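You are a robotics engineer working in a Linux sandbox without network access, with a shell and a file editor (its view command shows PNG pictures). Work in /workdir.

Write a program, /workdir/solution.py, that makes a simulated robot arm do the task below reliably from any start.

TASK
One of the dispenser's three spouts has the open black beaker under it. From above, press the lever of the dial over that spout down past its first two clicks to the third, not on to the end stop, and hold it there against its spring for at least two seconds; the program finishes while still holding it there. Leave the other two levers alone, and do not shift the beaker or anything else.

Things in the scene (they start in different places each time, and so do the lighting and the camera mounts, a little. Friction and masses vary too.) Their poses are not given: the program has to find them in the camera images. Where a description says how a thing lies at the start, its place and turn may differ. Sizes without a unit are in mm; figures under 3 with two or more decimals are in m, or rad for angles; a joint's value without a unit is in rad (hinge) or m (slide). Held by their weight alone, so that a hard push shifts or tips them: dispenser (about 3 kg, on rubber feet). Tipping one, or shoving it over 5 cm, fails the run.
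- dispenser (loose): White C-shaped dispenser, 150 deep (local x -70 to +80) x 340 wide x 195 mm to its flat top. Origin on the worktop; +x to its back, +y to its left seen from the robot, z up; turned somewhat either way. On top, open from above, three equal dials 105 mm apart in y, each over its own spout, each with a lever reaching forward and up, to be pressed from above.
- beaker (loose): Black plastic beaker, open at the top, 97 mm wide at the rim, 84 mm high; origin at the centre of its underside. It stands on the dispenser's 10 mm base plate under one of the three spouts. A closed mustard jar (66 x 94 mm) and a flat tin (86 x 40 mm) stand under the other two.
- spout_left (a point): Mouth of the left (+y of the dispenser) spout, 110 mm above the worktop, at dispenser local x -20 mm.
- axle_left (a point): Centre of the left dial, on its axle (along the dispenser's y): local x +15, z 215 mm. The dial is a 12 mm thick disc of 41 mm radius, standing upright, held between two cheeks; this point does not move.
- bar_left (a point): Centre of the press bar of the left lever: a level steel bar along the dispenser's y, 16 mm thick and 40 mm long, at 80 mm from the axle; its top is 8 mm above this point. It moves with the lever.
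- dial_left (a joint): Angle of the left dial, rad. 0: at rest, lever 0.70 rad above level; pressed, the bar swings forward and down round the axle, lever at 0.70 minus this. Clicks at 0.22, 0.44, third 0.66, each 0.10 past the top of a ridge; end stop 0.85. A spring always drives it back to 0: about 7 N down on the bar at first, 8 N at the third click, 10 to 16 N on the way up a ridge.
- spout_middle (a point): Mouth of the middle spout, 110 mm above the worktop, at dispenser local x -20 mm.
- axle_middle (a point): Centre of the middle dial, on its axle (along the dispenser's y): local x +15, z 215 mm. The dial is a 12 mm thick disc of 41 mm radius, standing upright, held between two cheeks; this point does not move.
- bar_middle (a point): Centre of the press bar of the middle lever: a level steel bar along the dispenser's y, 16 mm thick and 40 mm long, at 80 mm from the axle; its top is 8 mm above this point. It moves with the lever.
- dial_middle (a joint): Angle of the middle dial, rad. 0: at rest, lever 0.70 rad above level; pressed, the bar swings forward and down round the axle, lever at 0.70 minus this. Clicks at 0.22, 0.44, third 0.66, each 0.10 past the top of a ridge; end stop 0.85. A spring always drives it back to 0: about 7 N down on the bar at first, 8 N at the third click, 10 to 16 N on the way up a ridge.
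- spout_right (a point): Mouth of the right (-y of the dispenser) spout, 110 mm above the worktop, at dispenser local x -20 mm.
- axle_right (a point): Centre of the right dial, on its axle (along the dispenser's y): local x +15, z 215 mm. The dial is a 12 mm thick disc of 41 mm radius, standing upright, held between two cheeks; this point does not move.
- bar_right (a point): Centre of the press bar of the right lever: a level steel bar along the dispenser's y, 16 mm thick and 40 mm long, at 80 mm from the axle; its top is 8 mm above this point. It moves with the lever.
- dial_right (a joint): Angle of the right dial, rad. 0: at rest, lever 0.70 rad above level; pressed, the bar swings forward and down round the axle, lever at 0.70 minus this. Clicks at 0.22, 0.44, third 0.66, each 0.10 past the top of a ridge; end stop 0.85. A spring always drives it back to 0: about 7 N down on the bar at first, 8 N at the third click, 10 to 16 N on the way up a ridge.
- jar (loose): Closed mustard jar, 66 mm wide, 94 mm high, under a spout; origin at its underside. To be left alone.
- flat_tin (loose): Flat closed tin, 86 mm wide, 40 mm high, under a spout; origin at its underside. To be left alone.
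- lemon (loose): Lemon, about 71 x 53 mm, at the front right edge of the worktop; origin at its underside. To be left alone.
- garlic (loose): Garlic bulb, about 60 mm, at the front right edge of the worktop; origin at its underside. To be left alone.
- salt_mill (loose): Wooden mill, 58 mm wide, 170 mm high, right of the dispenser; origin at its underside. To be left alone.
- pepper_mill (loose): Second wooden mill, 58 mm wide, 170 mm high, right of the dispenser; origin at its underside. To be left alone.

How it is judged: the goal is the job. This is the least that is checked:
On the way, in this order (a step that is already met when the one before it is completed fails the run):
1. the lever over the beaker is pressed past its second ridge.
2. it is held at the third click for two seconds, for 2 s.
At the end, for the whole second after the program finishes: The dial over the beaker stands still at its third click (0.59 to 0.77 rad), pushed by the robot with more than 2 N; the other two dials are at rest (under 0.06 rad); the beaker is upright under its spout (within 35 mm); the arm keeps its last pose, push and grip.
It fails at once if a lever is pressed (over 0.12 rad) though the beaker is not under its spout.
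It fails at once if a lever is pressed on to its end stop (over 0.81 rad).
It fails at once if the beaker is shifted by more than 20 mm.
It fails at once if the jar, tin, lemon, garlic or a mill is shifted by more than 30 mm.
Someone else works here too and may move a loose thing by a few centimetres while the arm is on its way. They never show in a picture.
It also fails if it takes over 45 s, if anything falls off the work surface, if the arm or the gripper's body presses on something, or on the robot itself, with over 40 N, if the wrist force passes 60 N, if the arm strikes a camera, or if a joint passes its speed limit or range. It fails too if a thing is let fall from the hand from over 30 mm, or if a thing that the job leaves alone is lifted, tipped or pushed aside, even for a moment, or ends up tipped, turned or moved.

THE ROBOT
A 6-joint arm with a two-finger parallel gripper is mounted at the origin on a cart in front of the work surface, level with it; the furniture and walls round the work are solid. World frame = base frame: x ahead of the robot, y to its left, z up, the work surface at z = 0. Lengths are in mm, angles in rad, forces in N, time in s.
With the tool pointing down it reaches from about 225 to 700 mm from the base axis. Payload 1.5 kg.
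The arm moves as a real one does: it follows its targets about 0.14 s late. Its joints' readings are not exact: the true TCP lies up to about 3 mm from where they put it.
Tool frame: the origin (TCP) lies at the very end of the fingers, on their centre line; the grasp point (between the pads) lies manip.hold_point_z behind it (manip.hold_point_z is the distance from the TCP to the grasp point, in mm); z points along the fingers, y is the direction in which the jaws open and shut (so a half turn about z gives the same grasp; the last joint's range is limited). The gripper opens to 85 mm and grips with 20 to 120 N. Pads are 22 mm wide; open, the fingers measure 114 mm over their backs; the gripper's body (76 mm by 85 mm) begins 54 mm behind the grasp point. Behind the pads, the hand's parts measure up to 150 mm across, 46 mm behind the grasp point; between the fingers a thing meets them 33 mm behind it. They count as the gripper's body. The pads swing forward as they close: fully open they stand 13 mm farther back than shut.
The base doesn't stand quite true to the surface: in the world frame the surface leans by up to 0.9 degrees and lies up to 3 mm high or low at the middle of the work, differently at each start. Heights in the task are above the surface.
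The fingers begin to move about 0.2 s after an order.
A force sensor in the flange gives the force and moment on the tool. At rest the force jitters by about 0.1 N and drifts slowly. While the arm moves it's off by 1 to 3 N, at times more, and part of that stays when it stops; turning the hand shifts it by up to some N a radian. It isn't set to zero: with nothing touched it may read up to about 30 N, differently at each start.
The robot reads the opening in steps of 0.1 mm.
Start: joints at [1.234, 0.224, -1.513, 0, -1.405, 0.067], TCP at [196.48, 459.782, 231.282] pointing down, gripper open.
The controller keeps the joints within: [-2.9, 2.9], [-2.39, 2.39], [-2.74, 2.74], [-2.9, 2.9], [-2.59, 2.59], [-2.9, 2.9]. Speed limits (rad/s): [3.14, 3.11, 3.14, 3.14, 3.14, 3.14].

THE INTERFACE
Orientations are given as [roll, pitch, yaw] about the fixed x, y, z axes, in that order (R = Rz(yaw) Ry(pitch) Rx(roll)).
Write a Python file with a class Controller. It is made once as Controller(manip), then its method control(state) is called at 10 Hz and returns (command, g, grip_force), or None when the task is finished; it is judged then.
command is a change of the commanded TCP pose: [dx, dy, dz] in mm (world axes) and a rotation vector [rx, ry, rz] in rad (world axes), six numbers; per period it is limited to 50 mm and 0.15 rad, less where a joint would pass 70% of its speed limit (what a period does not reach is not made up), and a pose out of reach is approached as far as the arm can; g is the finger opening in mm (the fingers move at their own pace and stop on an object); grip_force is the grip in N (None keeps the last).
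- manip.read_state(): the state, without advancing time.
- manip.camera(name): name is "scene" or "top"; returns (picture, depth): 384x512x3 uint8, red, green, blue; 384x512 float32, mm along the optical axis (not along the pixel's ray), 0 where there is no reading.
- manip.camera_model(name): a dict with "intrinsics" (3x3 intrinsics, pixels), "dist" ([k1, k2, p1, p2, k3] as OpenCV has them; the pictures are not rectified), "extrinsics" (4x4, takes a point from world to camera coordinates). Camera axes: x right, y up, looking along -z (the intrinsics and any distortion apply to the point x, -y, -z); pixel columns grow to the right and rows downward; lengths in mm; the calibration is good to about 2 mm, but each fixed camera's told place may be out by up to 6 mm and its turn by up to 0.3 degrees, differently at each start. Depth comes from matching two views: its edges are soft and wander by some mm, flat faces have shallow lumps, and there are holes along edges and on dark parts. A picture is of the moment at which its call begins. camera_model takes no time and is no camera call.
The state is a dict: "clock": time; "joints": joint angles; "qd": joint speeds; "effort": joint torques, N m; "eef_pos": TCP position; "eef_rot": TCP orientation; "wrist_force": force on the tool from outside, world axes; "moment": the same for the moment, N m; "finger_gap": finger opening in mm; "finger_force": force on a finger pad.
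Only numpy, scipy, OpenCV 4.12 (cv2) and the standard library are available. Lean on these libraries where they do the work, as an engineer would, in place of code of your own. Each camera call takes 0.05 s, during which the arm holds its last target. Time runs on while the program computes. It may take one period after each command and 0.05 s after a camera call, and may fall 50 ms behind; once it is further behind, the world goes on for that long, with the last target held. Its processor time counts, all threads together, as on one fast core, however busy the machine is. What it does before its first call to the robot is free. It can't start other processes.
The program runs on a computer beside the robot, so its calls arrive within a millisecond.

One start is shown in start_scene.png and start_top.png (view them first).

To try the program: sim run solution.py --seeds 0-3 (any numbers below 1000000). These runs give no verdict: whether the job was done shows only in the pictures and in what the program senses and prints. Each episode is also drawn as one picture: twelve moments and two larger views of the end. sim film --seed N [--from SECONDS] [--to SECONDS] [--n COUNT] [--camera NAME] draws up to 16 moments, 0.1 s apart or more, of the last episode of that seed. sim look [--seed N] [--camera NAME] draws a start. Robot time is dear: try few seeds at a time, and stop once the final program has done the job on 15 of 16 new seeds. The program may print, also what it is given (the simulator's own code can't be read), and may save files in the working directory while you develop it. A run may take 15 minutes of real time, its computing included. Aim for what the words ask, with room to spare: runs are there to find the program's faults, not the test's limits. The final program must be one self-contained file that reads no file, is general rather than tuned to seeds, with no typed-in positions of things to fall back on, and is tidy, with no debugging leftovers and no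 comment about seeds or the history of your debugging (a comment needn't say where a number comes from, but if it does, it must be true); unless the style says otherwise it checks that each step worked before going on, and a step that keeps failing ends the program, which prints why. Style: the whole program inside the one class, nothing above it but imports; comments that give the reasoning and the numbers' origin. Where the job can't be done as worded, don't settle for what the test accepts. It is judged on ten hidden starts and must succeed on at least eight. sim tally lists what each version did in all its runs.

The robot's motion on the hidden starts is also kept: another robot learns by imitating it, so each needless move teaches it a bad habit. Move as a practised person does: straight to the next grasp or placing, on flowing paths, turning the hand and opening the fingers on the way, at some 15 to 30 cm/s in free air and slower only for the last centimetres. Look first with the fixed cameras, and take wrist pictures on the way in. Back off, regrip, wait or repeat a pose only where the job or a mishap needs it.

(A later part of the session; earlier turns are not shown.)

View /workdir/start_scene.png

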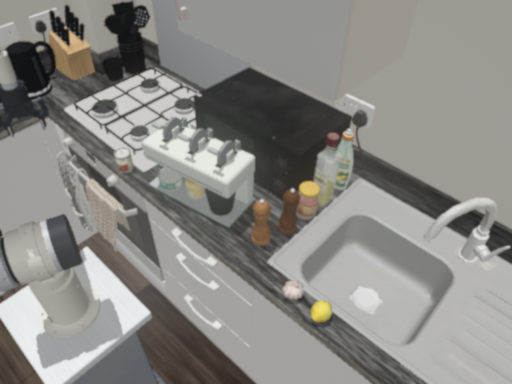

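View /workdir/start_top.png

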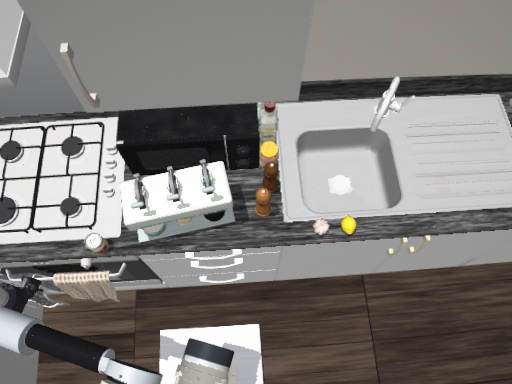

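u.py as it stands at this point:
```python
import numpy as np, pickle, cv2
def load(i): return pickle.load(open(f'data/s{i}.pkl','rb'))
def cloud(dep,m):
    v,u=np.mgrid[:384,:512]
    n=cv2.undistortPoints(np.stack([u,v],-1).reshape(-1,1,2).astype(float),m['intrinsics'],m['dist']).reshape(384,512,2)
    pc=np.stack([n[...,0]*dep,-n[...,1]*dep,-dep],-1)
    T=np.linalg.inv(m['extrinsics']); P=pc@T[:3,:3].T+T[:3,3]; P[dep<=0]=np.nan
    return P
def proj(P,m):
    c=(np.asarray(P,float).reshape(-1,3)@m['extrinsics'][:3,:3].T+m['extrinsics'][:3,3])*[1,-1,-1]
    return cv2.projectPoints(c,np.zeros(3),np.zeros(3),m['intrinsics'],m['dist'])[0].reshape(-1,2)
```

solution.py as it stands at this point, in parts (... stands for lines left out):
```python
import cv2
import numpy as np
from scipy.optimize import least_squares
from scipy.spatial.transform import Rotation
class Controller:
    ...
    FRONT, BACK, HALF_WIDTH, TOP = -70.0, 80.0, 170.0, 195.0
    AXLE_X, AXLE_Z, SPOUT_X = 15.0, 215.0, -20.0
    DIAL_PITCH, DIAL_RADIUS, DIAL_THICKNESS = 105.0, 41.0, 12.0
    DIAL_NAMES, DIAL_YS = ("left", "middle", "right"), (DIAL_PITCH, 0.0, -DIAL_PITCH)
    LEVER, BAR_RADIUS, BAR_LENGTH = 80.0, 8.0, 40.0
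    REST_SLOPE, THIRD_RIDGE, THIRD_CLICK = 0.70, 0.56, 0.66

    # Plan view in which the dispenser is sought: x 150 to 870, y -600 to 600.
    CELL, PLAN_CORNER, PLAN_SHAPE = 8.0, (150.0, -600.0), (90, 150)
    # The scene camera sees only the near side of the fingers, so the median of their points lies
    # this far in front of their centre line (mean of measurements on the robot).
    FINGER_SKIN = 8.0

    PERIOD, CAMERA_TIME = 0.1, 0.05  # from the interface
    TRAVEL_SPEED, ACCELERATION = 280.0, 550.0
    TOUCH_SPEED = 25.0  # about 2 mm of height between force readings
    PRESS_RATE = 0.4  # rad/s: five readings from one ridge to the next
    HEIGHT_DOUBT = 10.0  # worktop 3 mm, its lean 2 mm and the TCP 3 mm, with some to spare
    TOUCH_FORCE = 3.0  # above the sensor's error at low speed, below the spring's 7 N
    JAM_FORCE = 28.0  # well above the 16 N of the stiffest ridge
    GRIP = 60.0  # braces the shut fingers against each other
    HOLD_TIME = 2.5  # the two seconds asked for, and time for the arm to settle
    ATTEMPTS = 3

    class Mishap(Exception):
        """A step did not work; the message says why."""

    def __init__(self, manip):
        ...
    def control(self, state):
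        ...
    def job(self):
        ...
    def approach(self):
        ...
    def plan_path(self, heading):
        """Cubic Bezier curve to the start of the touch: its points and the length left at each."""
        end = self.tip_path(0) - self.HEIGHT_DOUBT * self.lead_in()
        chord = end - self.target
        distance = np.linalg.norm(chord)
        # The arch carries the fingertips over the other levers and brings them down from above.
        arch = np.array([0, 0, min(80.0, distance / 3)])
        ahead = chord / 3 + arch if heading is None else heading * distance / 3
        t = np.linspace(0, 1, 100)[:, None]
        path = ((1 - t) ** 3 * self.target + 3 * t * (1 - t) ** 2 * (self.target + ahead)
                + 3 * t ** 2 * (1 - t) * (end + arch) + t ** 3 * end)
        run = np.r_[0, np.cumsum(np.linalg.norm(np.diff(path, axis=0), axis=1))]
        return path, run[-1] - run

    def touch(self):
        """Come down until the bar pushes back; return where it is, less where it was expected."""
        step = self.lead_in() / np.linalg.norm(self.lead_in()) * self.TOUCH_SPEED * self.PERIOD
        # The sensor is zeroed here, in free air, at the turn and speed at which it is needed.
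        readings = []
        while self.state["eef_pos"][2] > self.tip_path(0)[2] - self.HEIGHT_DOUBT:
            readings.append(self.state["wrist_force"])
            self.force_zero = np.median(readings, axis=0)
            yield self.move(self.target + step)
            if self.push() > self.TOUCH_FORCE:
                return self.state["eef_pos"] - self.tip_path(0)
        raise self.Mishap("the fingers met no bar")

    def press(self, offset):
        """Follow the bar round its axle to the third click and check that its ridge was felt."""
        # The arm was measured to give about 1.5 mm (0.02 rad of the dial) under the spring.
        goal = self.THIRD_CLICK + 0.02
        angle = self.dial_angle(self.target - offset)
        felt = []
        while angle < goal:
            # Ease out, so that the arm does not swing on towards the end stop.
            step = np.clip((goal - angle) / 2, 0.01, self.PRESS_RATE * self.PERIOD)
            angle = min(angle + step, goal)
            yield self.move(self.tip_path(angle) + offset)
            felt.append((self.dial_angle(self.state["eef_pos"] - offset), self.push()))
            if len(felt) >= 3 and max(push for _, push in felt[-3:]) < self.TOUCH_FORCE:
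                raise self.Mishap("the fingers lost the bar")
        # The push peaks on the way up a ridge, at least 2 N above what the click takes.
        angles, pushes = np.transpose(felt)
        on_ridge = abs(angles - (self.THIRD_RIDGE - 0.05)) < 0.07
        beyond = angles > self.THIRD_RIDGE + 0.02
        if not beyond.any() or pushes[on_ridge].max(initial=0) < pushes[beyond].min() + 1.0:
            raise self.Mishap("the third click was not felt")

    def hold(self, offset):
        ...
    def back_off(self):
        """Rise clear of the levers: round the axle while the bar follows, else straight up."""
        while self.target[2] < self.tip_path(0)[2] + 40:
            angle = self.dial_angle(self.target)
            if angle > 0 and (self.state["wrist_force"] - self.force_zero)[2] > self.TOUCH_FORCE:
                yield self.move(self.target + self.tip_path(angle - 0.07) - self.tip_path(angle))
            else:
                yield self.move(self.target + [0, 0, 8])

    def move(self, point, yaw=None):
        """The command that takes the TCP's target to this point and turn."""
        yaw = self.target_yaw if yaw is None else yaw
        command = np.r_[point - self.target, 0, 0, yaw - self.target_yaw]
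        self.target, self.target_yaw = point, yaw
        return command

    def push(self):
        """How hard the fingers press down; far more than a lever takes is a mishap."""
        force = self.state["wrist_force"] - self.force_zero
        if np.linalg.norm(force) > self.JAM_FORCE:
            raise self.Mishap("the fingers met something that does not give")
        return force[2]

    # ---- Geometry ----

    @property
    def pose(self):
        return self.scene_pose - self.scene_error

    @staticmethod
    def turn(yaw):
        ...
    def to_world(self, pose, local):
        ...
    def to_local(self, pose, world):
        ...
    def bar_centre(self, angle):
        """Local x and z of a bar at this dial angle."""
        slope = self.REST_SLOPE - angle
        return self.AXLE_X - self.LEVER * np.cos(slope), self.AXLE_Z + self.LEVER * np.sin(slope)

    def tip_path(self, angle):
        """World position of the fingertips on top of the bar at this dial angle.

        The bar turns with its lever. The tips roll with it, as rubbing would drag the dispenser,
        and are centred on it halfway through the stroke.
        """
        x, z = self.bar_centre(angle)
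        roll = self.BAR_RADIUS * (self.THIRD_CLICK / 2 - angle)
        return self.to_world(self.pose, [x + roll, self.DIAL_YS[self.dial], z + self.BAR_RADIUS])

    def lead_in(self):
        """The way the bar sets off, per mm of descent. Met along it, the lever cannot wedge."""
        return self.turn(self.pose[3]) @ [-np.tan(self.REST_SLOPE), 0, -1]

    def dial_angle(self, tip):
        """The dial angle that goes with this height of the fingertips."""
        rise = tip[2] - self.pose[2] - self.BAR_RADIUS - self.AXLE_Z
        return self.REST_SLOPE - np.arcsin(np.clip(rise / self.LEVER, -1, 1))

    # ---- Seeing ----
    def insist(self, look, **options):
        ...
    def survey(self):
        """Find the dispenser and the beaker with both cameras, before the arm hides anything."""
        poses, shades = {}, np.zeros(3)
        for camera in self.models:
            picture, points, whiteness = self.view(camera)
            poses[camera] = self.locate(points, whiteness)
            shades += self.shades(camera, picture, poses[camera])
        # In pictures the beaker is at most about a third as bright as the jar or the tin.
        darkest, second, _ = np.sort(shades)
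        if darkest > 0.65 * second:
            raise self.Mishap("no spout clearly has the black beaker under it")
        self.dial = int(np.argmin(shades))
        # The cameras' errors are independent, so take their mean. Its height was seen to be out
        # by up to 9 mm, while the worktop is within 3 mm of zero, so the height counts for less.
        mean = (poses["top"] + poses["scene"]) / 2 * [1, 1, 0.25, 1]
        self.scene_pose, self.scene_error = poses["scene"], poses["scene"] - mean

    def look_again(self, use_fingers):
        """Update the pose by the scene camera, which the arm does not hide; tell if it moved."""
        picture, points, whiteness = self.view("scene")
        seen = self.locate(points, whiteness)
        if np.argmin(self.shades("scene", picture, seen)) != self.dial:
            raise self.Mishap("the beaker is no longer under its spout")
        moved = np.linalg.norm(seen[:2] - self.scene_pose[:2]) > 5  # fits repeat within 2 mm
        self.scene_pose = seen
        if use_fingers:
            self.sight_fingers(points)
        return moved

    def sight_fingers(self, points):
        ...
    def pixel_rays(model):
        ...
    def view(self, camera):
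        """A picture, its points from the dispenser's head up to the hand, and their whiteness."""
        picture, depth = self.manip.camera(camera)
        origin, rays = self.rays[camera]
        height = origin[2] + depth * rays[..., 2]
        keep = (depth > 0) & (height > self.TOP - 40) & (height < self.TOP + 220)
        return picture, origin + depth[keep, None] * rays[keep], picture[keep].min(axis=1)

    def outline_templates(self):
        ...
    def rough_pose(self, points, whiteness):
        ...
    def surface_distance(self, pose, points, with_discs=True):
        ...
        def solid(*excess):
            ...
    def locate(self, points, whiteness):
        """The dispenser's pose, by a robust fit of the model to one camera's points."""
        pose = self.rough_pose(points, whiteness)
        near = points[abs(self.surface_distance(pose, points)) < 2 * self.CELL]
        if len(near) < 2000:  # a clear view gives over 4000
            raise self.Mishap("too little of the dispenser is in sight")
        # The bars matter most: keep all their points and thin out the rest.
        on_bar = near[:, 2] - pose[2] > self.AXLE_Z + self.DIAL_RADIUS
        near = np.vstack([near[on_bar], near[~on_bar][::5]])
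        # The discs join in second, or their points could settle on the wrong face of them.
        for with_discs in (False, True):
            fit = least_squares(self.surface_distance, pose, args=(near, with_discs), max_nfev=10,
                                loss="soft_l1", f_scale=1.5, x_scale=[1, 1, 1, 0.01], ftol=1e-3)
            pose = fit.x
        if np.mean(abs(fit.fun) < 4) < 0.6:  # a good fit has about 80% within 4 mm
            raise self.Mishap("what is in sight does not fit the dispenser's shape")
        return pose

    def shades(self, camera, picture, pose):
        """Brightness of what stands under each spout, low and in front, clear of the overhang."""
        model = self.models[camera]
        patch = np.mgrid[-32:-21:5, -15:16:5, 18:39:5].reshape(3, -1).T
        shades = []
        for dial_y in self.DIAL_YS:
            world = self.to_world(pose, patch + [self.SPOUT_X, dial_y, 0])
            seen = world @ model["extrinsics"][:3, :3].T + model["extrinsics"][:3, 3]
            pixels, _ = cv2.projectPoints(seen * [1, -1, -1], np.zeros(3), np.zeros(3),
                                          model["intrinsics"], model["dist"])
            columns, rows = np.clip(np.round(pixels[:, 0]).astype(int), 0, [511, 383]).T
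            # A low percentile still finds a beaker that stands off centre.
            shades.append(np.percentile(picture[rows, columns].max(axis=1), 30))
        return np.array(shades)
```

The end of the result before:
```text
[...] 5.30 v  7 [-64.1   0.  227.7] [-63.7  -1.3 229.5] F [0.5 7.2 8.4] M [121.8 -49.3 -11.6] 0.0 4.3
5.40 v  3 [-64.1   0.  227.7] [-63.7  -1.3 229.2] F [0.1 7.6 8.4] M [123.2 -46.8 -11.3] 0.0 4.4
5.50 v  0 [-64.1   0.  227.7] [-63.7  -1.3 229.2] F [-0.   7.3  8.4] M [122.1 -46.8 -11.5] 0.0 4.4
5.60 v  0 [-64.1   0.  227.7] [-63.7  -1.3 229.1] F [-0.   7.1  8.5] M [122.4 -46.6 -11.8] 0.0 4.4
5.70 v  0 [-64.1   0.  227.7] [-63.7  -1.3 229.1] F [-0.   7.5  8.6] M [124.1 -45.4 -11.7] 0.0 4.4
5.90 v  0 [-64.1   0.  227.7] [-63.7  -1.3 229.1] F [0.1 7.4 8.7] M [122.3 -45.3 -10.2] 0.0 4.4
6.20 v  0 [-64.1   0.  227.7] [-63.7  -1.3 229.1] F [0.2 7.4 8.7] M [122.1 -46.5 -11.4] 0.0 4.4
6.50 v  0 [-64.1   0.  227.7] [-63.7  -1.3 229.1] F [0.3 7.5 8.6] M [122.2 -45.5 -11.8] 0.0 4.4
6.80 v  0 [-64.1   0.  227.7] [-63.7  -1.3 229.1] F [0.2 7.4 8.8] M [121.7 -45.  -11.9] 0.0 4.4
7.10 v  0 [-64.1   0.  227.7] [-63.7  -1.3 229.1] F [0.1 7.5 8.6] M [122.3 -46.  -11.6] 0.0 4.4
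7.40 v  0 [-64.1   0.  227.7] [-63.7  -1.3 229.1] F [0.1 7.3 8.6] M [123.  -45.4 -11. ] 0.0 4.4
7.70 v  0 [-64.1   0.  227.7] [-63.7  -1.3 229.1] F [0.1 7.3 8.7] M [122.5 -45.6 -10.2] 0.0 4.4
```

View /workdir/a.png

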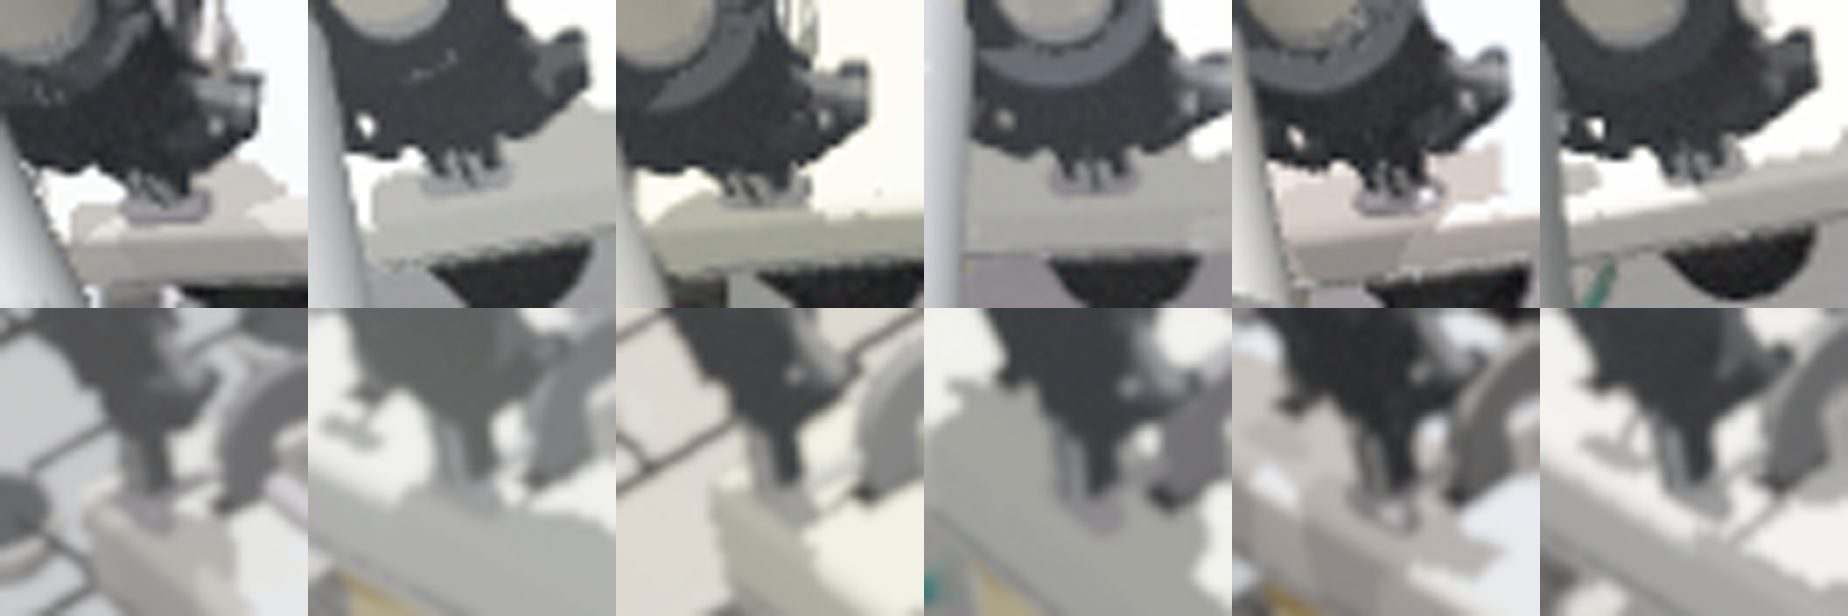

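```bash
cd /workdir; cat > a2.py <<'E'
from u import *
import glob,sys
from solution import Controller as C
from scipy.optimize import least_squares
np.set_printoptions(precision=1,suppress=True,linewidth=200)
class M:
    def __init__(s,d): s.d=d
    def camera_model(s,n): return s.d[n+'_m']
    def camera(s,n): return s.d[n][0]
r=[]
for f in sys.argv[1:]:
    d=pickle.load(open(f,'rb')); c=C(M(d)); st,p,e=d['frames'][-1]
    def loc(st,p): return c.to_local(np.r_[st['eef_pos'],st['eef_rot'][2]],p)
    def med(L):
        x,y,z=L.T; k=(abs(x)<35)&(abs(y)<50)&(z>10)&(z<80); return np.array([np.median(x[k])+8,k.sum()])
    out=[f,d['dial'],'fused %.1f'%e[0],'moving',med(loc(st,p))]
    A=np.zeros((800,300,3),'u1')
    for q in loc(st,p):
        if abs(q[1])<50: cv2.circle(A,(int(150+3*q[0]),int(300-3*q[2])),1,(255,255,255),-1) if q[2]>-10 else 0
    for n in ('scene','top'):
        L=loc(d['state'][0],cloud(d[n][0][1],d[n+'_m']).reshape(-1,3)); L=L[np.isfinite(L[:,0])]
        if n=='scene': out+=['still',med(L)]
        k=L[(np.hypot(L[:,0],L[:,1])<50)&(L[:,2]>145)&(L[:,2]<168)]
        if len(k)>20: out+=[n+' collar',least_squares(lambda c:np.hypot(*(k[:,:2]-c).T)-37.5,[0,0],loss='cauchy').x]
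        for q in L[(abs(L[:,1])<25)&(abs(L[:,0])<50)&(abs(L[:,2])<70)]: cv2.circle(A,(int(150+3*q[0]),int(600-3*q[2])),1,(0,255,0) if n=='top' else (255,255,255),-1)
    print(*out); cv2.line(A,(150,0),(150,800),(0,0,255)); r.append(A)
cv2.imwrite('a.png',np.hstack(r))
E
python3 a2.py data/r*
```

View /workdir/a.png

```text
data/r122668.pkl 0 fused -2.0 moving [ -8.4 210. ] still [ -6.8 141. ] scene collar [-7.  -1.5] top collar [-1.2  0.2]
data/r123389.pkl 1 fused -2.3 moving [  0. 268.] still [ -1.6 250. ] scene collar [-2.4 -0.4] top collar [ 2.5 -3.2]
data/r124409.pkl 0 fused 2.6 moving [  2.7 230. ] still [ -0.1 204. ] scene collar [3.  1.7] top collar [-1.7  6.9]
data/r124872.pkl 2 fused -0.4 moving [ -0. 331.] still [ -1.9 273. ] scene collar [-0.4  1.1] top collar [-0.3 -2.8]
data/r125778.pkl 1 fused 0.5 moving [  1. 233.] still [  0.3 264. ] scene collar [1.3 4.5] top collar [ 0.6 -2.6]
data/r126309.pkl 1 fused -3.9 moving [ -2.2 272. ] still [ -4.1 267. ] scene collar [-4.4  5.2] top collar [ 5.8 -1.9]
```

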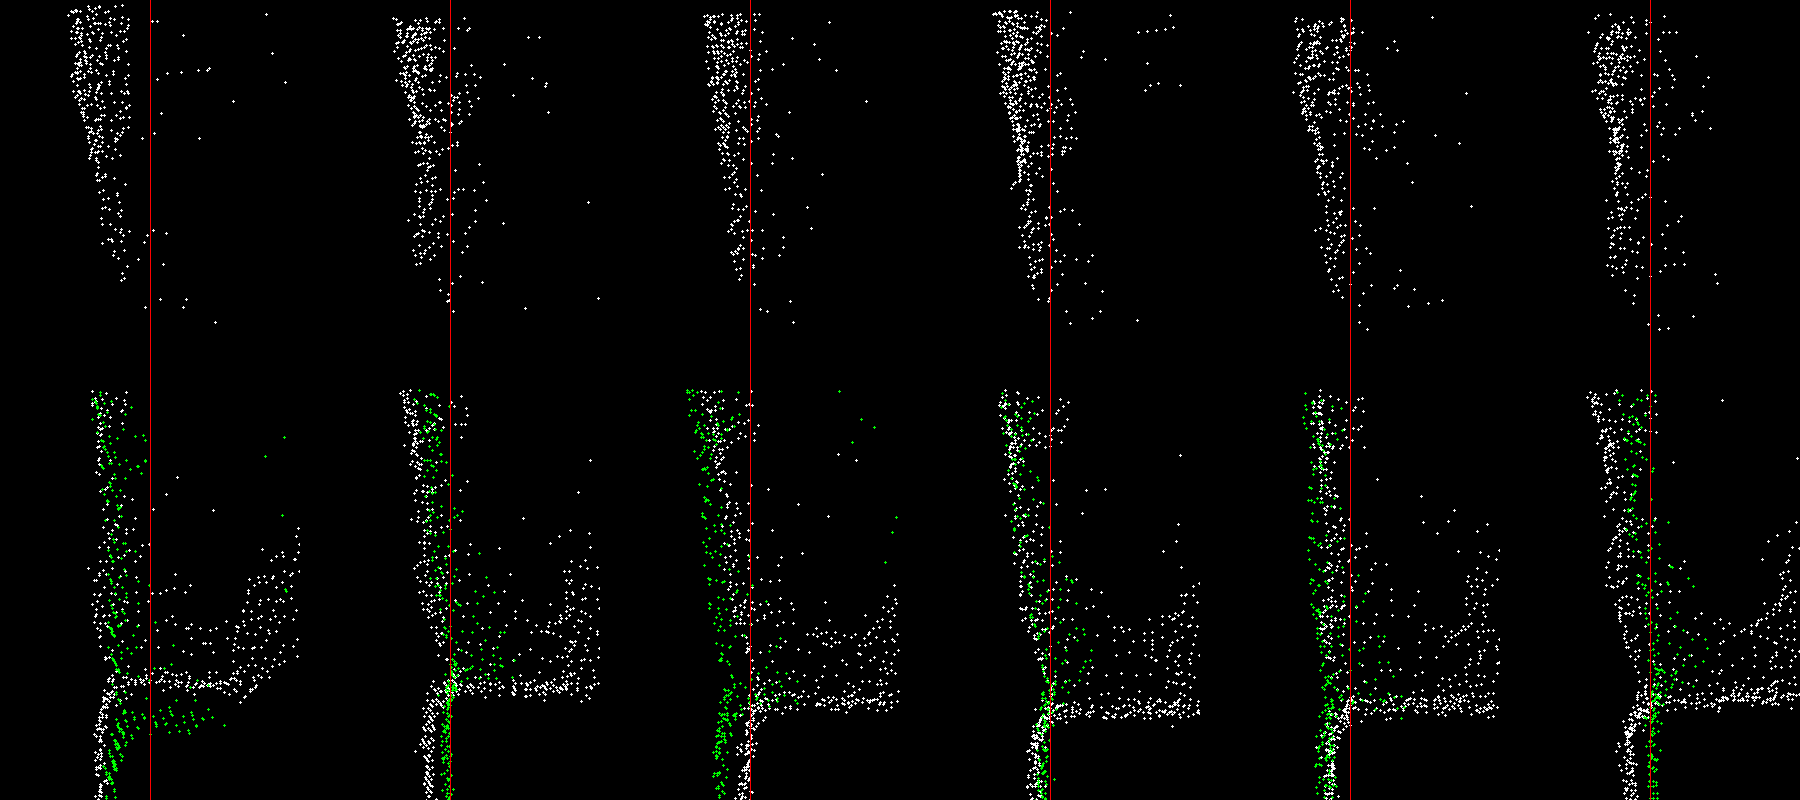

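```bash
cd /workdir; python3 - <<'E'
s=open('solution.py').read()
def rep(a,b):
    global s
    assert s.count(a)==1,a
    s=s.replace(a,b)
rep("""this far in front of their centre line (mean of measurements on the robot).
    FINGER_SKIN = 8.0""","""this far in front of their centre line (measured against a circle fitted to the hand's collar).
    FINGER_SKIN = 7.5""")
rep("""        The bar turns with its lever. The tips roll with it, as rubbing would drag the dispenser,
        and are centred on it halfway through the stroke.
""","""        The bar turns with its lever. The tips roll with it, as rubbing would drag the dispenser;
        over the whole stroke that takes them 5 mm forward of its centre.
""")
rep("roll = self.BAR_RADIUS * (self.THIRD_CLICK / 2 - angle)","roll = self.BAR_RADIUS * angle")
rep("[x + roll,","[x - roll,")
rep("""        # The arm was measured to give about 1.5 mm (0.02 rad of the dial) under the spring.
        goal = self.THIRD_CLICK + 0.02
""","""        # The arm was measured to give 1.5 to 2 mm (about 0.025 rad of the dial) under the spring.
        goal = self.THIRD_CLICK + 0.025
        along_bar = self.turn(self.pose[3])[:, 1]
""")
rep("""            yield self.move(self.tip_path(angle) + offset)
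""","""            # The arm drifts a little along the bar, and friction would pass that on to the
            # dispenser at some 6 N/mm (measured); yielding 0.04 mm/N sheds a quarter each period.
            offset = offset + along_bar * 0.04 * (self.force() @ along_bar)
            yield self.move(self.tip_path(angle) + offset)
""")
rep("""        # The push peaks on the way up a ridge, at least 2 N above what the click takes.
""","""        # The push was seen to peak 0.07 rad before a ridge's top, 3 to 5 N above the click's.
""")
rep("(self.THIRD_RIDGE - 0.05)) < 0.07","(self.THIRD_RIDGE - 0.07)) < 0.06")
rep("""(self.state["wrist_force"] - self.force_zero)[2] > self""","self.force()[2] > self")
rep('''    def push(self):''','''    def force(self):
        return self.state["wrist_force"] - self.force_zero

    def push(self):''')
rep("""        force = self.state["wrist_force"] - self.force_zero
        if np""","""        force = self.force()
        if np""")
open('solution.py','w').write(s)
E
cat solution.py wrap.txt > dev.py; sim run dev.py --seeds 6-13 | grep -v drawn | tee log2
```

```text
seed 6: ran (9.45 s)
  peaks (forces smoothed over 0.04 s; joint_speed as a share of its limit): {'wrist_N': 12.93, 'joint_speed': 0.21}
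  printed:
    t0.00 [196.4 459.5 230.7] pose [537.6  -8.8   8.6  -4.6] [162.   65.2 130.2]
    t0.00 [196.4 459.5 230.7] pose [539.6  -6.6   5.7  -4.4] [123.  40. 136.]
    t1.80 [395.4 152.3 328.5] pose [539.1  -6.8   5.4  -4.6] [125.   40.  137.2]
    t2.55 [484.7  13.8 319.8] pose [539.6  -6.7   5.7  -3.9] [125.4  41.  140. ]
    err fused [1.  1.1 3.9 0. ] fingers [1.  1.1 3.9 0. ]
    touch t3.60 [ 3.7 -0.1  3. ]
    Holding the middle lever at its third click.
    -27:-0 -19:-0 -14:1 -8:0 -2:-0 0:3 0:3 2:3 5:10 8:7 12:7 17:6 21:7 25:9 28:11 32:9 37:9 41:8 45:8 48:12 52:12 56:9 61:8 63:8 65:9 66:10 66:9 66:9
    end angle 0.667 F [-1.5  0.3  9.4] Fx range [-1.9  3.7] end shift [-1.   0.3  0.1 -0.3]
    data/r127447.pkl
seed 7: ran (9.55 s)
  peaks (forces smoothed over 0.04 s; joint_speed as a share of its limit): {'wrist_N': 11.83, 'joint_speed': 0.21}
  printed:
    t0.00 [196.4 459.5 230.7] pose [559.3 101.    7.8  -5. ] [103.2  95.   12. ]
    t0.00 [196.4 459.5 230.7] pose [554.9 100.5   2.4  -5.3] [ 99. 102.  43.]
    t1.90 [416.6 132.9 329.9] pose [555.2  99.9   2.6  -5.1] [100. 104.  43.]
    t2.55 [493.4  18.8 319. ] pose [555.1  99.8   2.8  -5. ] [ 97.  101.2  39. ]
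    err fused [-2.2 -0.3  1.2 -0. ] fingers [-1.6 -0.3  1.2 -0. ]
    touch t3.80 [ 0.4 -0.6  0.2]
    Holding the right lever at its third click.
    -20:-0 -14:0 -7:-0 -4:1 -4:3 -2:3 0:5 2:7 6:5 10:5 15:4 19:5 22:8 26:8 30:5 34:5 39:6 42:6 46:11 49:8 54:8 58:7 61:7 63:8 65:7 65:8 66:8 66:8
    end angle 0.661 F [6.3 0.7 8. ] Fx range [-0.6  6.6] end shift [-0.6  0.1  0.1 -0.5]
    data/r122489.pkl
seed 8: ran (9.35 s)
  peaks (forces smoothed over 0.04 s; joint_speed as a share of its limit): {'wrist_N': 12.26, 'joint_speed': 0.2}
  printed:
    t0.00 [196.4 459.5 230.7] pose [535.2  58.8   2.3  -2.7] [143.  15. 127.]
    t0.00 [196.4 459.5 230.7] pose [541.7  60.5  -3.   -1.8] [115.2  47.  123. ]
    t1.70 [399.4 190.5 328.2] pose [541.8  60.   -2.8  -1.5] [117.  48. 126.]
    t2.35 [481.8  79.7 318.6] pose [542.1  59.7  -2.1  -2. ] [119.2  46.  127. ]
    err fused [ 3.3  0.8 -2.9  0. ] fingers [ 5.2  0.9 -2.9  0. ]
    touch t3.60 [ 0.3 -1.3  0. ]
    Holding the middle lever at its third click.
    -20:-0 -14:1 -7:0 -4:-0 -3:0 -1:0 0:5 2:6 5:10 9:7 14:6 18:5 22:6 25:10 29:11 33:8 38:8 42:7 46:8 49:13 53:9 57:9 61:9 63:8 64:9 65:9 65:9 66:9
    end angle 0.660 F [ 0.  -0.1  8.8] Fx range [-0.4  3.8] end shift [-1.5 -0.7 -0.6  0.6]
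    data/r124850.pkl
seed 9: ran (9.05 s)
  peaks (forces smoothed over 0.04 s; joint_speed as a share of its limit): {'wrist_N': 12.83, 'joint_speed': 0.19}
  printed:
    t0.00 [196.3 459.5 230.7] pose [543.   68.1  -2.    6.1] [ 13.  121.4 150. ]
    t0.00 [196.3 459.5 230.7] pose [530.6  70.    2.4   5.8] [ 15.  124.  117.2]
    t1.40 [373.8 282.8 326.8] pose [530.5  70.4   2.2   5.7] [ 15.  125.  116.2]
    t2.05 [469.6 185.7 319.1] pose [530.7  70.7   2.5   5.9] [ 16. 129. 124.]
    err fused [-6.2  1.   2.3 -0. ] fingers [-2.5  1.7  2.3 -0. ]
    touch t3.30 [-0.1 -1.3 -0.5]
    Holding the left lever at its third click.
    -21:1 -14:1 -8:0 -5:-0 -4:0 -2:-0 0:4 1:4 4:9 8:8 12:7 17:5 21:6 25:8 28:11 32:10 36:9 41:8 45:8 48:13 52:12 56:9 60:9 63:8 64:8 65:9 65:9 65:9
    end angle 0.659 F [-2.4 -0.1  9. ] Fx range [-2.6  3. ] end shift [-0.4 -0.9 -0.1  0.5]
    data/r125916.pkl
seed 10: ran (9.25 s)
  peaks (forces smoothed over 0.04 s; joint_speed as a share of its limit): {'wrist_N': 14.25, 'joint_speed': 0.2}
  printed:
    t0.00 [196.4 459.5 230.7] pose [562.8  32.7   1.  -10.1] [163.8  79.  162. ]
    t0.00 [196.4 459.5 230.7] pose [563.2  34.6   7.8 -10.6] [135.   74.  145.2]
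    t1.80 [420.6 171.  329.5] pose [563.1  33.8   8.  -11. ] [136.  74. 143.]
    t2.45 [505.9  60.2 320.4] pose [562.3  33.9   7.7 -10.4] [133.   72.2 144. ]
    err fused [ 0.2  0.9  6.7 -0. ] fingers [-0.1  0.9  6.7 -0. ]
    touch t3.40 [ 5.3 -0.5  3.5]
    Holding the middle lever at its third click.
    -45:-0 -29:-1 -19:-1 -14:1 -7:0 -1:-0 0:4 0:4 3:8 5:14 9:11 14:9 19:8 23:8 26:13 29:12 34:11 39:9 43:9 47:10 50:13 54:12 59:10 62:8 64:9 65:9 66:9 66:9
    end angle 0.670 F [-4.   1.1  9.6] Fx range [-4.8  3.7] end shift [-0.9  0.  -0.3  0. ]
    data/r126735.pkl
seed 11: ran (9.75 s)
  peaks (forces smoothed over 0.04 s; joint_speed as a share of its limit): {'wrist_N': 12.03, 'joint_speed': 0.23}
  printed:
    t0.00 [196.4 459.5 230.7] pose [514.6   6.1  -8.5  -2.3] [136.2 150.2  17. ]
    t0.00 [196.4 459.5 230.7] pose [513.3   5.   -5.   -2.8] [151.  141.2  22. ]
    t2.10 [394.5  53.9 327.8] pose [513.9   5.2  -5.2  -3.1] [150. 141.  22.]
    t2.75 [455.4 -72.3 316.9] pose [513.6   5.4  -5.3  -3.2] [150. 141.  22.]
    err fused [-0.7 -0.6 -3.4 -0. ] fingers [-8.7 -0.8 -3.4 -0. ]
    touch t4.00 [-0.3  0.3 -0.4]
    Holding the right lever at its third click.
    -26:0 -17:1 -9:0 -5:0 -4:-0 -2:-0 0:6 1:5 5:8 8:6 13:7 17:5 21:6 25:8 28:11 32:9 37:8 41:7 45:8 49:12 52:11 56:9 60:8 63:8 64:8 65:9 65:9 65:9
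    end angle 0.657 F [ 0.7 -0.5  8.9] Fx range [-0.5  3.2] end shift [-1.3 -0.8  0.   0. ]
    data/r121978.pkl
seed 12: ran (8.95 s)
  peaks (forces smoothed over 0.04 s; joint_speed as a share of its limit): {'wrist_N': 11.89, 'joint_speed': 0.18}
  printed:
    t0.00 [196.4 459.5 230.7] pose [541.9 106.8  -0.4   2.2] [ 12.  124.6 112.2]
    t0.00 [196.4 459.5 230.7] pose [540.9 101.8  -1.5   2.6] [ 82.   85.4 101. ]
    t1.30 [367.1 317.6 324.9] pose [540.4 101.6  -1.9   2.3] [ 80.2  82.  101. ]
    t2.05 [485.1 217.8 314.6] pose [541.2 101.9  -1.8   2.1] [ 78.  83. 101.]
    err fused [-0.5 -2.5 -1.3  0. ] fingers [-1.6 -2.6 -1.3  0. ]
    touch t3.20 [ 0.3 -0.9 -0.3]
    Holding the left lever at its third click.
    -22:0 -14:-0 -7:-1 -4:0 -4:0 -2:0 0:4 2:5 5:10 8:7 13:5 17:6 21:5 25:8 28:10 33:8 37:7 41:6 45:7 49:12 52:10 57:10 61:8 63:7 64:8 65:9 65:9 65:9
    end angle 0.660 F [ 1.5 -0.9  9. ] Fx range [-0.5  4. ] end shift [-2.1 -0.4  0.3  1.3]
    data/r125629.pkl
seed 13: ran (8.95 s)
  peaks (forces smoothed over 0.04 s; joint_speed as a share of its limit): {'wrist_N': 13.06, 'joint_speed': 0.18}
  printed:
    t0.00 [196.4 459.5 230.7] pose [551.3  81.3   3.4   6.5] [ 67. 132. 127.]
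    t0.00 [196.4 459.5 230.7] pose [543.9  83.3   2.9   7.3] [ 20. 125. 120.]
    t1.40 [380.2 289.9 328.3] pose [544.   83.9   2.8   6.3] [ 20.  127.2 123. ]
    t2.05 [480.2 198.  319.9] pose [543.7  83.6   3.    7.1] [ 21.  129.2 125. ]
    err fused [-3.7  1.   2.1  0. ] fingers [-3.6  1.   2.1  0. ]
    touch t3.10 [ 3.7 -1.   2.8]
    Holding the left lever at its third click.
    -27:0 -19:0 -15:-0 -8:0 -2:-1 0:1 0:3 1:4 4:8 7:9 12:7 16:6 20:6 24:8 27:12 31:9 36:7 40:7 44:8 48:12 51:11 56:9 60:9 63:7 65:8 65:9 66:9 66:9
    end angle 0.665 F [-2.1  0.6  8.8] Fx range [-2.5  3.1] end shift [ 0.1 -0.8 -0.   0.5]
    data/r125062.pkl
8 run
```

```bash
cd /workdir; cat > a3.py <<'E'
from u import *
import glob,sys
from solution import Controller as C
c=C.__new__(C); rows=[]
for f in sys.argv[1:]:
    d=pickle.load(open(f,'rb')); r=[]
    for n in ('top','scene'):
        x,y=(proj(d['pose'][:3]+[0,0,110],d[n+'_m'])[0]-[70,50]).astype(int)
        r.append(cv2.resize(d[n][0][0][y:y+100,x:x+140,::-1],None,fx=4,fy=4,interpolation=cv2.INTER_CUBIC))
    L=c.to_local(d['P']['scene'],cloud(d['scene'][0][1],d['scene_m'])); A=np.full((400,900,3),(90,30,30),'u1')
    for j,y in enumerate((105,0,-105)):
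        rr=np.hypot(L[...,0]+20,L[...,1]-y); k=(rr<58)&(L[...,2]<120)&(L[...,2]>0)
        for a,z,col in zip(rr[k],L[...,2][k],d['scene'][0][0][k]): cv2.circle(A,(int(300*j+30+3*a),int(390-3*z)),1,(255,255,255),-1)
    rows.append(np.hstack(r+[A]))
cv2.imwrite('a.png',np.vstack(rows))
E
python3 a3.py data/r125629.pkl data/r126735.pkl data/r121978.pkl data/r125916.pkl; python3 a2.py data/r121978.pkl data/r125916.pkl data/r122489.pkl; python3 a3.py data/r125629.pkl data/r126735.pkl data/r121978.pkl data/r125916.pkl
```

View /workdir/a.png

```text
data/r121978.pkl 2 fused -0.7 moving [ -8.2 344. ] still [ -7.4 258. ] scene collar [-7.7 -3.5] top collar [-4.5 -1.2]
data/r125916.pkl 0 fused -6.2 moving [ -1.6 194. ] still [ -3.2 185. ] scene collar [-2.  4.] top collar [8.7 0.6]
data/r122489.pkl 2 fused -2.2 moving [ -1.1 294. ] still [ -3. 221.] scene collar [-2.7  1.8] top collar [-0.2 -0.9]
```

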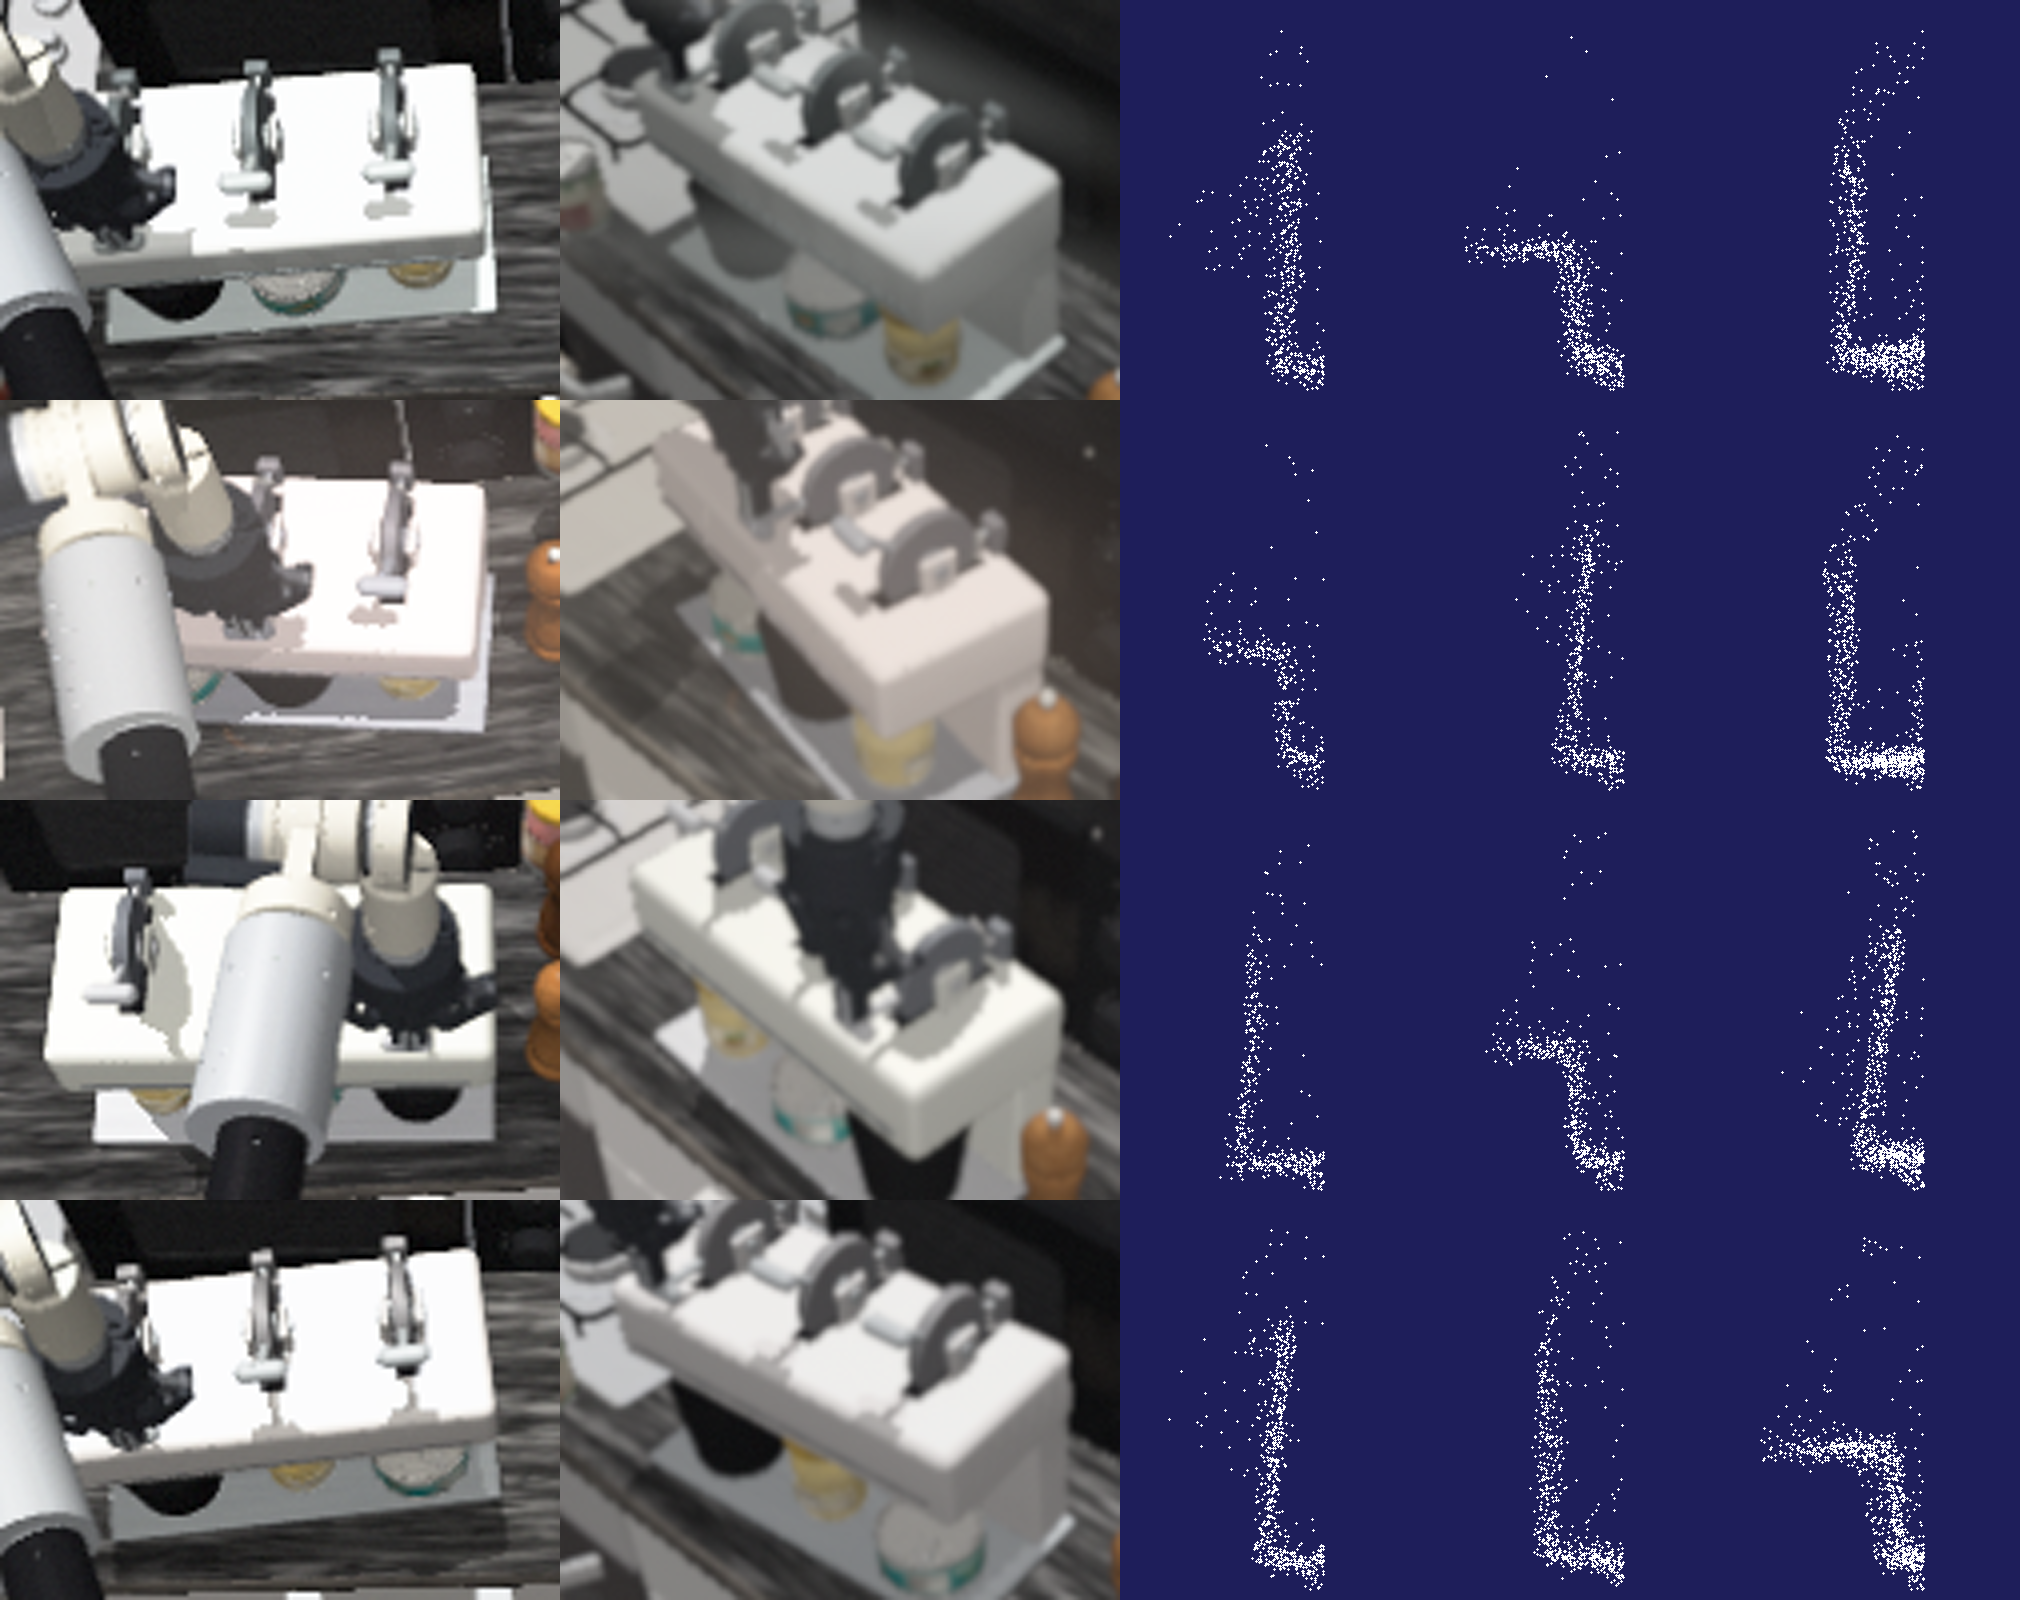

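```bash
cd /workdir; python3 - <<'E'
s=open('solution.py').read()
def rep(a,b):
    global s
    assert s.count(a)==1,a
    s=s.replace(a,b)
a=s.index("        poses, shades = {}"); b=s.index("        # The cameras' errors are")
s=s[:a]+'''        poses, likeness = {}, np.ones(3)
        for camera in self.models:
            picture, points, whiteness = self.view(camera)
            poses[camera] = self.locate(points, whiteness)
            likeness *= self.beaker_likeness(camera, picture, points, poses[camera])
        _, second, best = np.sort(likeness)
        if best < 2 * second:
            raise self.Mishap("no spout clearly has the black beaker under it")
        self.dial = int(np.argmax(likeness))
'''+s[b:]
rep('''        if np.argmin(self.shades("scene", picture, seen)) != self.dial:
''','''        likeness = self.beaker_likeness("scene", picture, points, seen)
        if likeness.max() > 2 * likeness[self.dial]:
''')
rep("its points from the dispenser's head up to the hand","its points from above the flat tin up to the hand")
rep("(height > self.TOP - 40) &","(height > 50) &")
rep("""        near = points[abs(self.surface_distance(pose, points)) < 2 * self.CELL]
""","""        near = points[points[:, 2] > self.TOP - 40]  # lower down, the front is open
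        near = near[abs(self.surface_distance(pose, near)) < 2 * self.CELL]
""")
rep("""    def shades(self,""",'''    def beaker_likeness(self, camera, picture, points, pose):
        """Score what stands under each spout by darkness and, as glare can hide that, by shape."""
        likeness = 1 / (self.shades(camera, picture, pose) + 1)
        if camera == "scene":  # only this camera sees far enough under the overhang
            # At 60 to 88 mm up, the tin has ended and the jar's wall is 33 mm from the spout's
            # axis, the beaker's about 45 mm. Adding 20 keeps stray edge points from counting much.
            x, y, z = self.to_local(pose, points[points[:, 2] < 110]).T
            radius = np.hypot(x - self.SPOUT_X, y - np.array(self.DIAL_YS)[:, None])
            likeness *= ((z > 60) & (z < 88) & (abs(radius - 45) < 5)).sum(axis=1) + 20
        return likeness

    def shades(self,''')
# push along travel
a=s.index("    def push(self)"); b=s.index("    # ---- Geometry")
s=s[:a]+'''    def push(self):
        """The force along the bar's travel: unlike the downward force, friction does not alter it."""
        if np.linalg.norm(self.force()) > self.JAM_FORCE:
            raise self.Mishap("the fingers met something that does not give")
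        return -self.force() @ self.travel(max(self.dial_angle(self.state["eef_pos"]), 0))

'''+s[b:]
a=s.index("    def lead_in(self)"); b=s.index("    def dial_angle")
s=s[:a]+'''    def travel(self, angle):
        """World direction in which the bar moves at this dial angle."""
        slope = self.REST_SLOPE - angle
        return self.turn(self.pose[3]) @ [-np.sin(slope), 0, -np.cos(slope)]

'''+s[b:]
rep("self.HEIGHT_DOUBT * self.lead_in()","self.travel(0) * self.HEIGHT_DOUBT / np.cos(self.REST_SLOPE)")
rep("""        step = self.lead_in() / np.linalg.norm(self.lead_in()) * self""","""        # Met straight down, the steep lever could wedge; so come in the way the bar sets off.
        step = self.travel(0) * self""")
rep("TOUCH_FORCE = 3.0  # above the sensor's error at low speed, below the spring's 7 N","TOUCH_FORCE = 2.7  # half of what the spring's 7 N down comes to along the bar's travel")
rep("GRIP = 60.0  # braces the shut fingers against each other","GRIP = 60.0  # mid-range: it only has to keep the fingers shut")
open('solution.py','w').write(s)
w=open('wrap.txt').read()
w=w.replace("def shades(s,*a):\n        q=super().shades(*a); print(q)","def beaker_likeness(s,*a):\n        q=super().beaker_likeness(*a); print(100*q/q.max())")
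w=w.replace("zip(A[:28],F[:28,2])","zip(A[:28],F[:,2]*np.cos(.7-A.clip(0))+F[:,0]*np.sin(.7-A.clip(0)))").replace("%d:%.0f","%d:%.1f")
open('wrap.txt','w').write(w)
E
cat > t2.py <<'E'
from u import *
import glob
from solution import Controller
np.set_printoptions(precision=2,suppress=True)
class M:
    def __init__(s,d): s.d=d
    def camera_model(s,n): return s.d[n+'_m']
    def camera(s,n): return s.d[n][0]
for f in sorted(glob.glob('data/r*')):
    d=pickle.load(open(f,'rb')); c=Controller(M(d)); pic,P,w=c.view('scene'); p=c.locate(P,w); l=c.beaker_likeness('scene',pic,P,p)
    print(d['dial'],l/l.max(),l*(c.shades('scene',pic,p)+1)-20)
E
python3 t2.py
# fault injection: (a) early looks misplace the dispenser by 3 cm, as if it were moved late; (b) first attempt misses; (c) first hold is declared lost
cat > inj.txt <<'E'

B2=Controller
class Controller(B2):
    n=0; h=0
    def locate(s,p,w):
        q=super().locate(p,w); s.n+=1
        if MODE==0 and s.n<=3: q=q+[-22,22,0,.05]
        if MODE==1 and s.n<=4: q=q+[-32,0,0,0]
        return q
    def hold(s,o):
        s.h+=1
        if MODE==0 and s.h==1: raise s.Mishap('injected')
        yield from super().hold(o)
E
for m in 0 1; do (cat solution.py wrap.txt inj.txt; echo MODE=$m) > inj.py; sim run inj.py --seeds $((m*5+7)); done
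```

```text
2 [0.03 0.03 1.  ] [  3.   2. 118.]
2 [0.07 0.08 1.  ] [ 1.  3. 97.]
0 [1.   0.09 0.09] [78.  4.  2.]
1 [0.08 1.   0.09] [  5. 110.   4.]
0 [1.   0.03 0.03] [83.  0.  2.]
1 [0.07 1.   0.07] [  3. 110.   4.]
2 [0.02 0.03 1.  ] [  2.   6. 168.]
0 [1.   0.04 0.04] [95.  5.  4.]
0 [1.   0.18 0.16] [92.  2.  3.]
1 [0.02 1.   0.03] [  2. 101.   3.]
0 [1.   0.02 0.02] [121.   2.   3.]
1 [0.03 1.   0.02] [  2. 105.   0.]
1 [0.11 1.   0.11] [ 3. 91.  4.]
1 [0.08 1.   0.07] [ 2. 76.  3.]
seed 7: ran (14.15 s)
  peaks (forces smoothed over 0.04 s; joint_speed as a share of its limit): {'wrist_N': 12.62, 'joint_speed': 0.21}
  printed:
    t0.00 [196.4 459.5 230.7] pose [559.3 101.    7.8  -5. ] [100.   76.6  82.8]
    t0.00 [196.4 459.5 230.7] pose [554.9 100.5   2.4  -5.3] [ 43.   53.8 100. ]
    Looking again: no spout clearly has the black beaker under it.
    t0.00 [196.4 459.5 230.7] pose [559.  100.2   7.5  -5.3] [100.   78.5  82.6]
    t0.00 [196.4 459.5 230.7] pose [554.9  99.4   2.7  -5.4] [  6.1   6.4 100. ]
    t1.90 [399.5 155.2 328.7] pose [555.1  99.7   2.7  -4.9] [  6.5   6.1 100. ]
    t2.65 [488.6  24.  316.7] pose [555.2  99.9   2.8  -5.6] [  5.7   6.2 100. ]
    err fused [  8.9 -11.4   1.4  -0. ] fingers [ -1.9 -11.6   1.4  -0. ]
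    touch t3.70 [ 4.  -0.2  3.2]
    Backing off: injected.
    t7.00 [499.9  13.6 310.7] pose [554.6  99.7   3.   -5.3] [  5.5   6.  100. ]
    t7.25 [502.1  13.1 318.2] pose [555.5 100.2   3.3  -5.4] [  6.1   5.8 100. ]
    err fused [ -1.9 -11.6   1.4  -0. ] fingers [ -4.4 -11.4   1.4  -0. ]
    touch t8.30 [ 3.4 -0.5  2.6]
    Holding the right lever at its third click.
    -22:0.3 -16:0.4 -14:0.0 -8:0.5 -2:-0.5 0:-0.6 0:3.5 1:4.8 4:8.6 7:8.9 12:6.2 16:5.7 20:6.1 24:7.0 27:10.8 31:8.0 36:6.8 40:6.8 44:7.8 48:11.3 51:11.8 55:8.1 60:8.4 63:7.9 64:7.7 65:7.9 66:8.4 66:8.4
    end angle 0.664 F [1.6 1.  8.2] Fx range [-0.1  4.5] end shift [-1.9 -0.2 -0.4 -0.9]
    data/r122489.pkl
seed 7 drawn, picture: /workdir/pics/film_23_7.png
1 run
seed 12: ran (9.25 s)
  peaks (forces smoothed over 0.04 s; joint_speed as a share of its limit): {'wrist_N': 11.95, 'joint_speed': 0.18}
  printed:
    t0.00 [196.4 459.5 230.7] pose [541.9 106.8  -0.4   2.2] [100.   97.   67.3]
    t0.00 [196.4 459.5 230.7] pose [540.9 101.8  -1.5   2.6] [ 90.5  69.1 100. ]
    Looking again: no spout clearly has the black beaker under it.
    t0.00 [196.4 459.5 230.7] pose [542.2 105.1   0.    2.4] [ 97.1 100.   63.2]
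    t0.00 [196.4 459.5 230.7] pose [541.1 101.7  -1.6   2. ] [ 68.8  57.1 100. ]
    Looking again: no spout clearly has the black beaker under it.
    t0.00 [196.4 459.5 230.7] pose [542.7 107.6   0.1   2. ] [100.    9.6  12.4]
    t0.00 [196.4 459.5 230.7] pose [541.  102.   -1.8   2.1] [100.   18.4  16.7]
    t1.50 [367.6 318.2 324.9] pose [541.2 101.5  -1.5   1.9] [100.   22.6  17.4]
    t2.25 [486.5 218.4 315.6] pose [541.4 102.   -1.3   1.9] [100.   19.5  17.5]
    err fused [-0.9 -2.8 -1.6  0. ] fingers [-0.3 -2.7 -1.6  0. ]
    touch t3.50 [-1.3 -0.5 -1.6]
    Holding the left lever at its third click.
    -17:0.3 -9:-0.2 -7:-0.0 -6:0.1 -4:-0.3 -1:0.8 0:4.9 2:7.6 5:10.4 10:5.9 14:5.0 19:6.2 23:6.7 26:10.7 30:7.8 34:7.2 39:6.5 43:7.2 46:9.8 50:10.7 54:8.7 58:9.0 62:7.2 64:8.1 65:8.6 65:8.6 66:8.6 66:8.6
    end angle 0.663 F [ 4.5 -0.9  8.6] Fx range [-0.7  5.4] end shift [-1.8 -0.  -0.3  0.8]
    data/r125629.pkl
seed 12 drawn, picture: /workdir/pics/film_24_12.png
1 run
```

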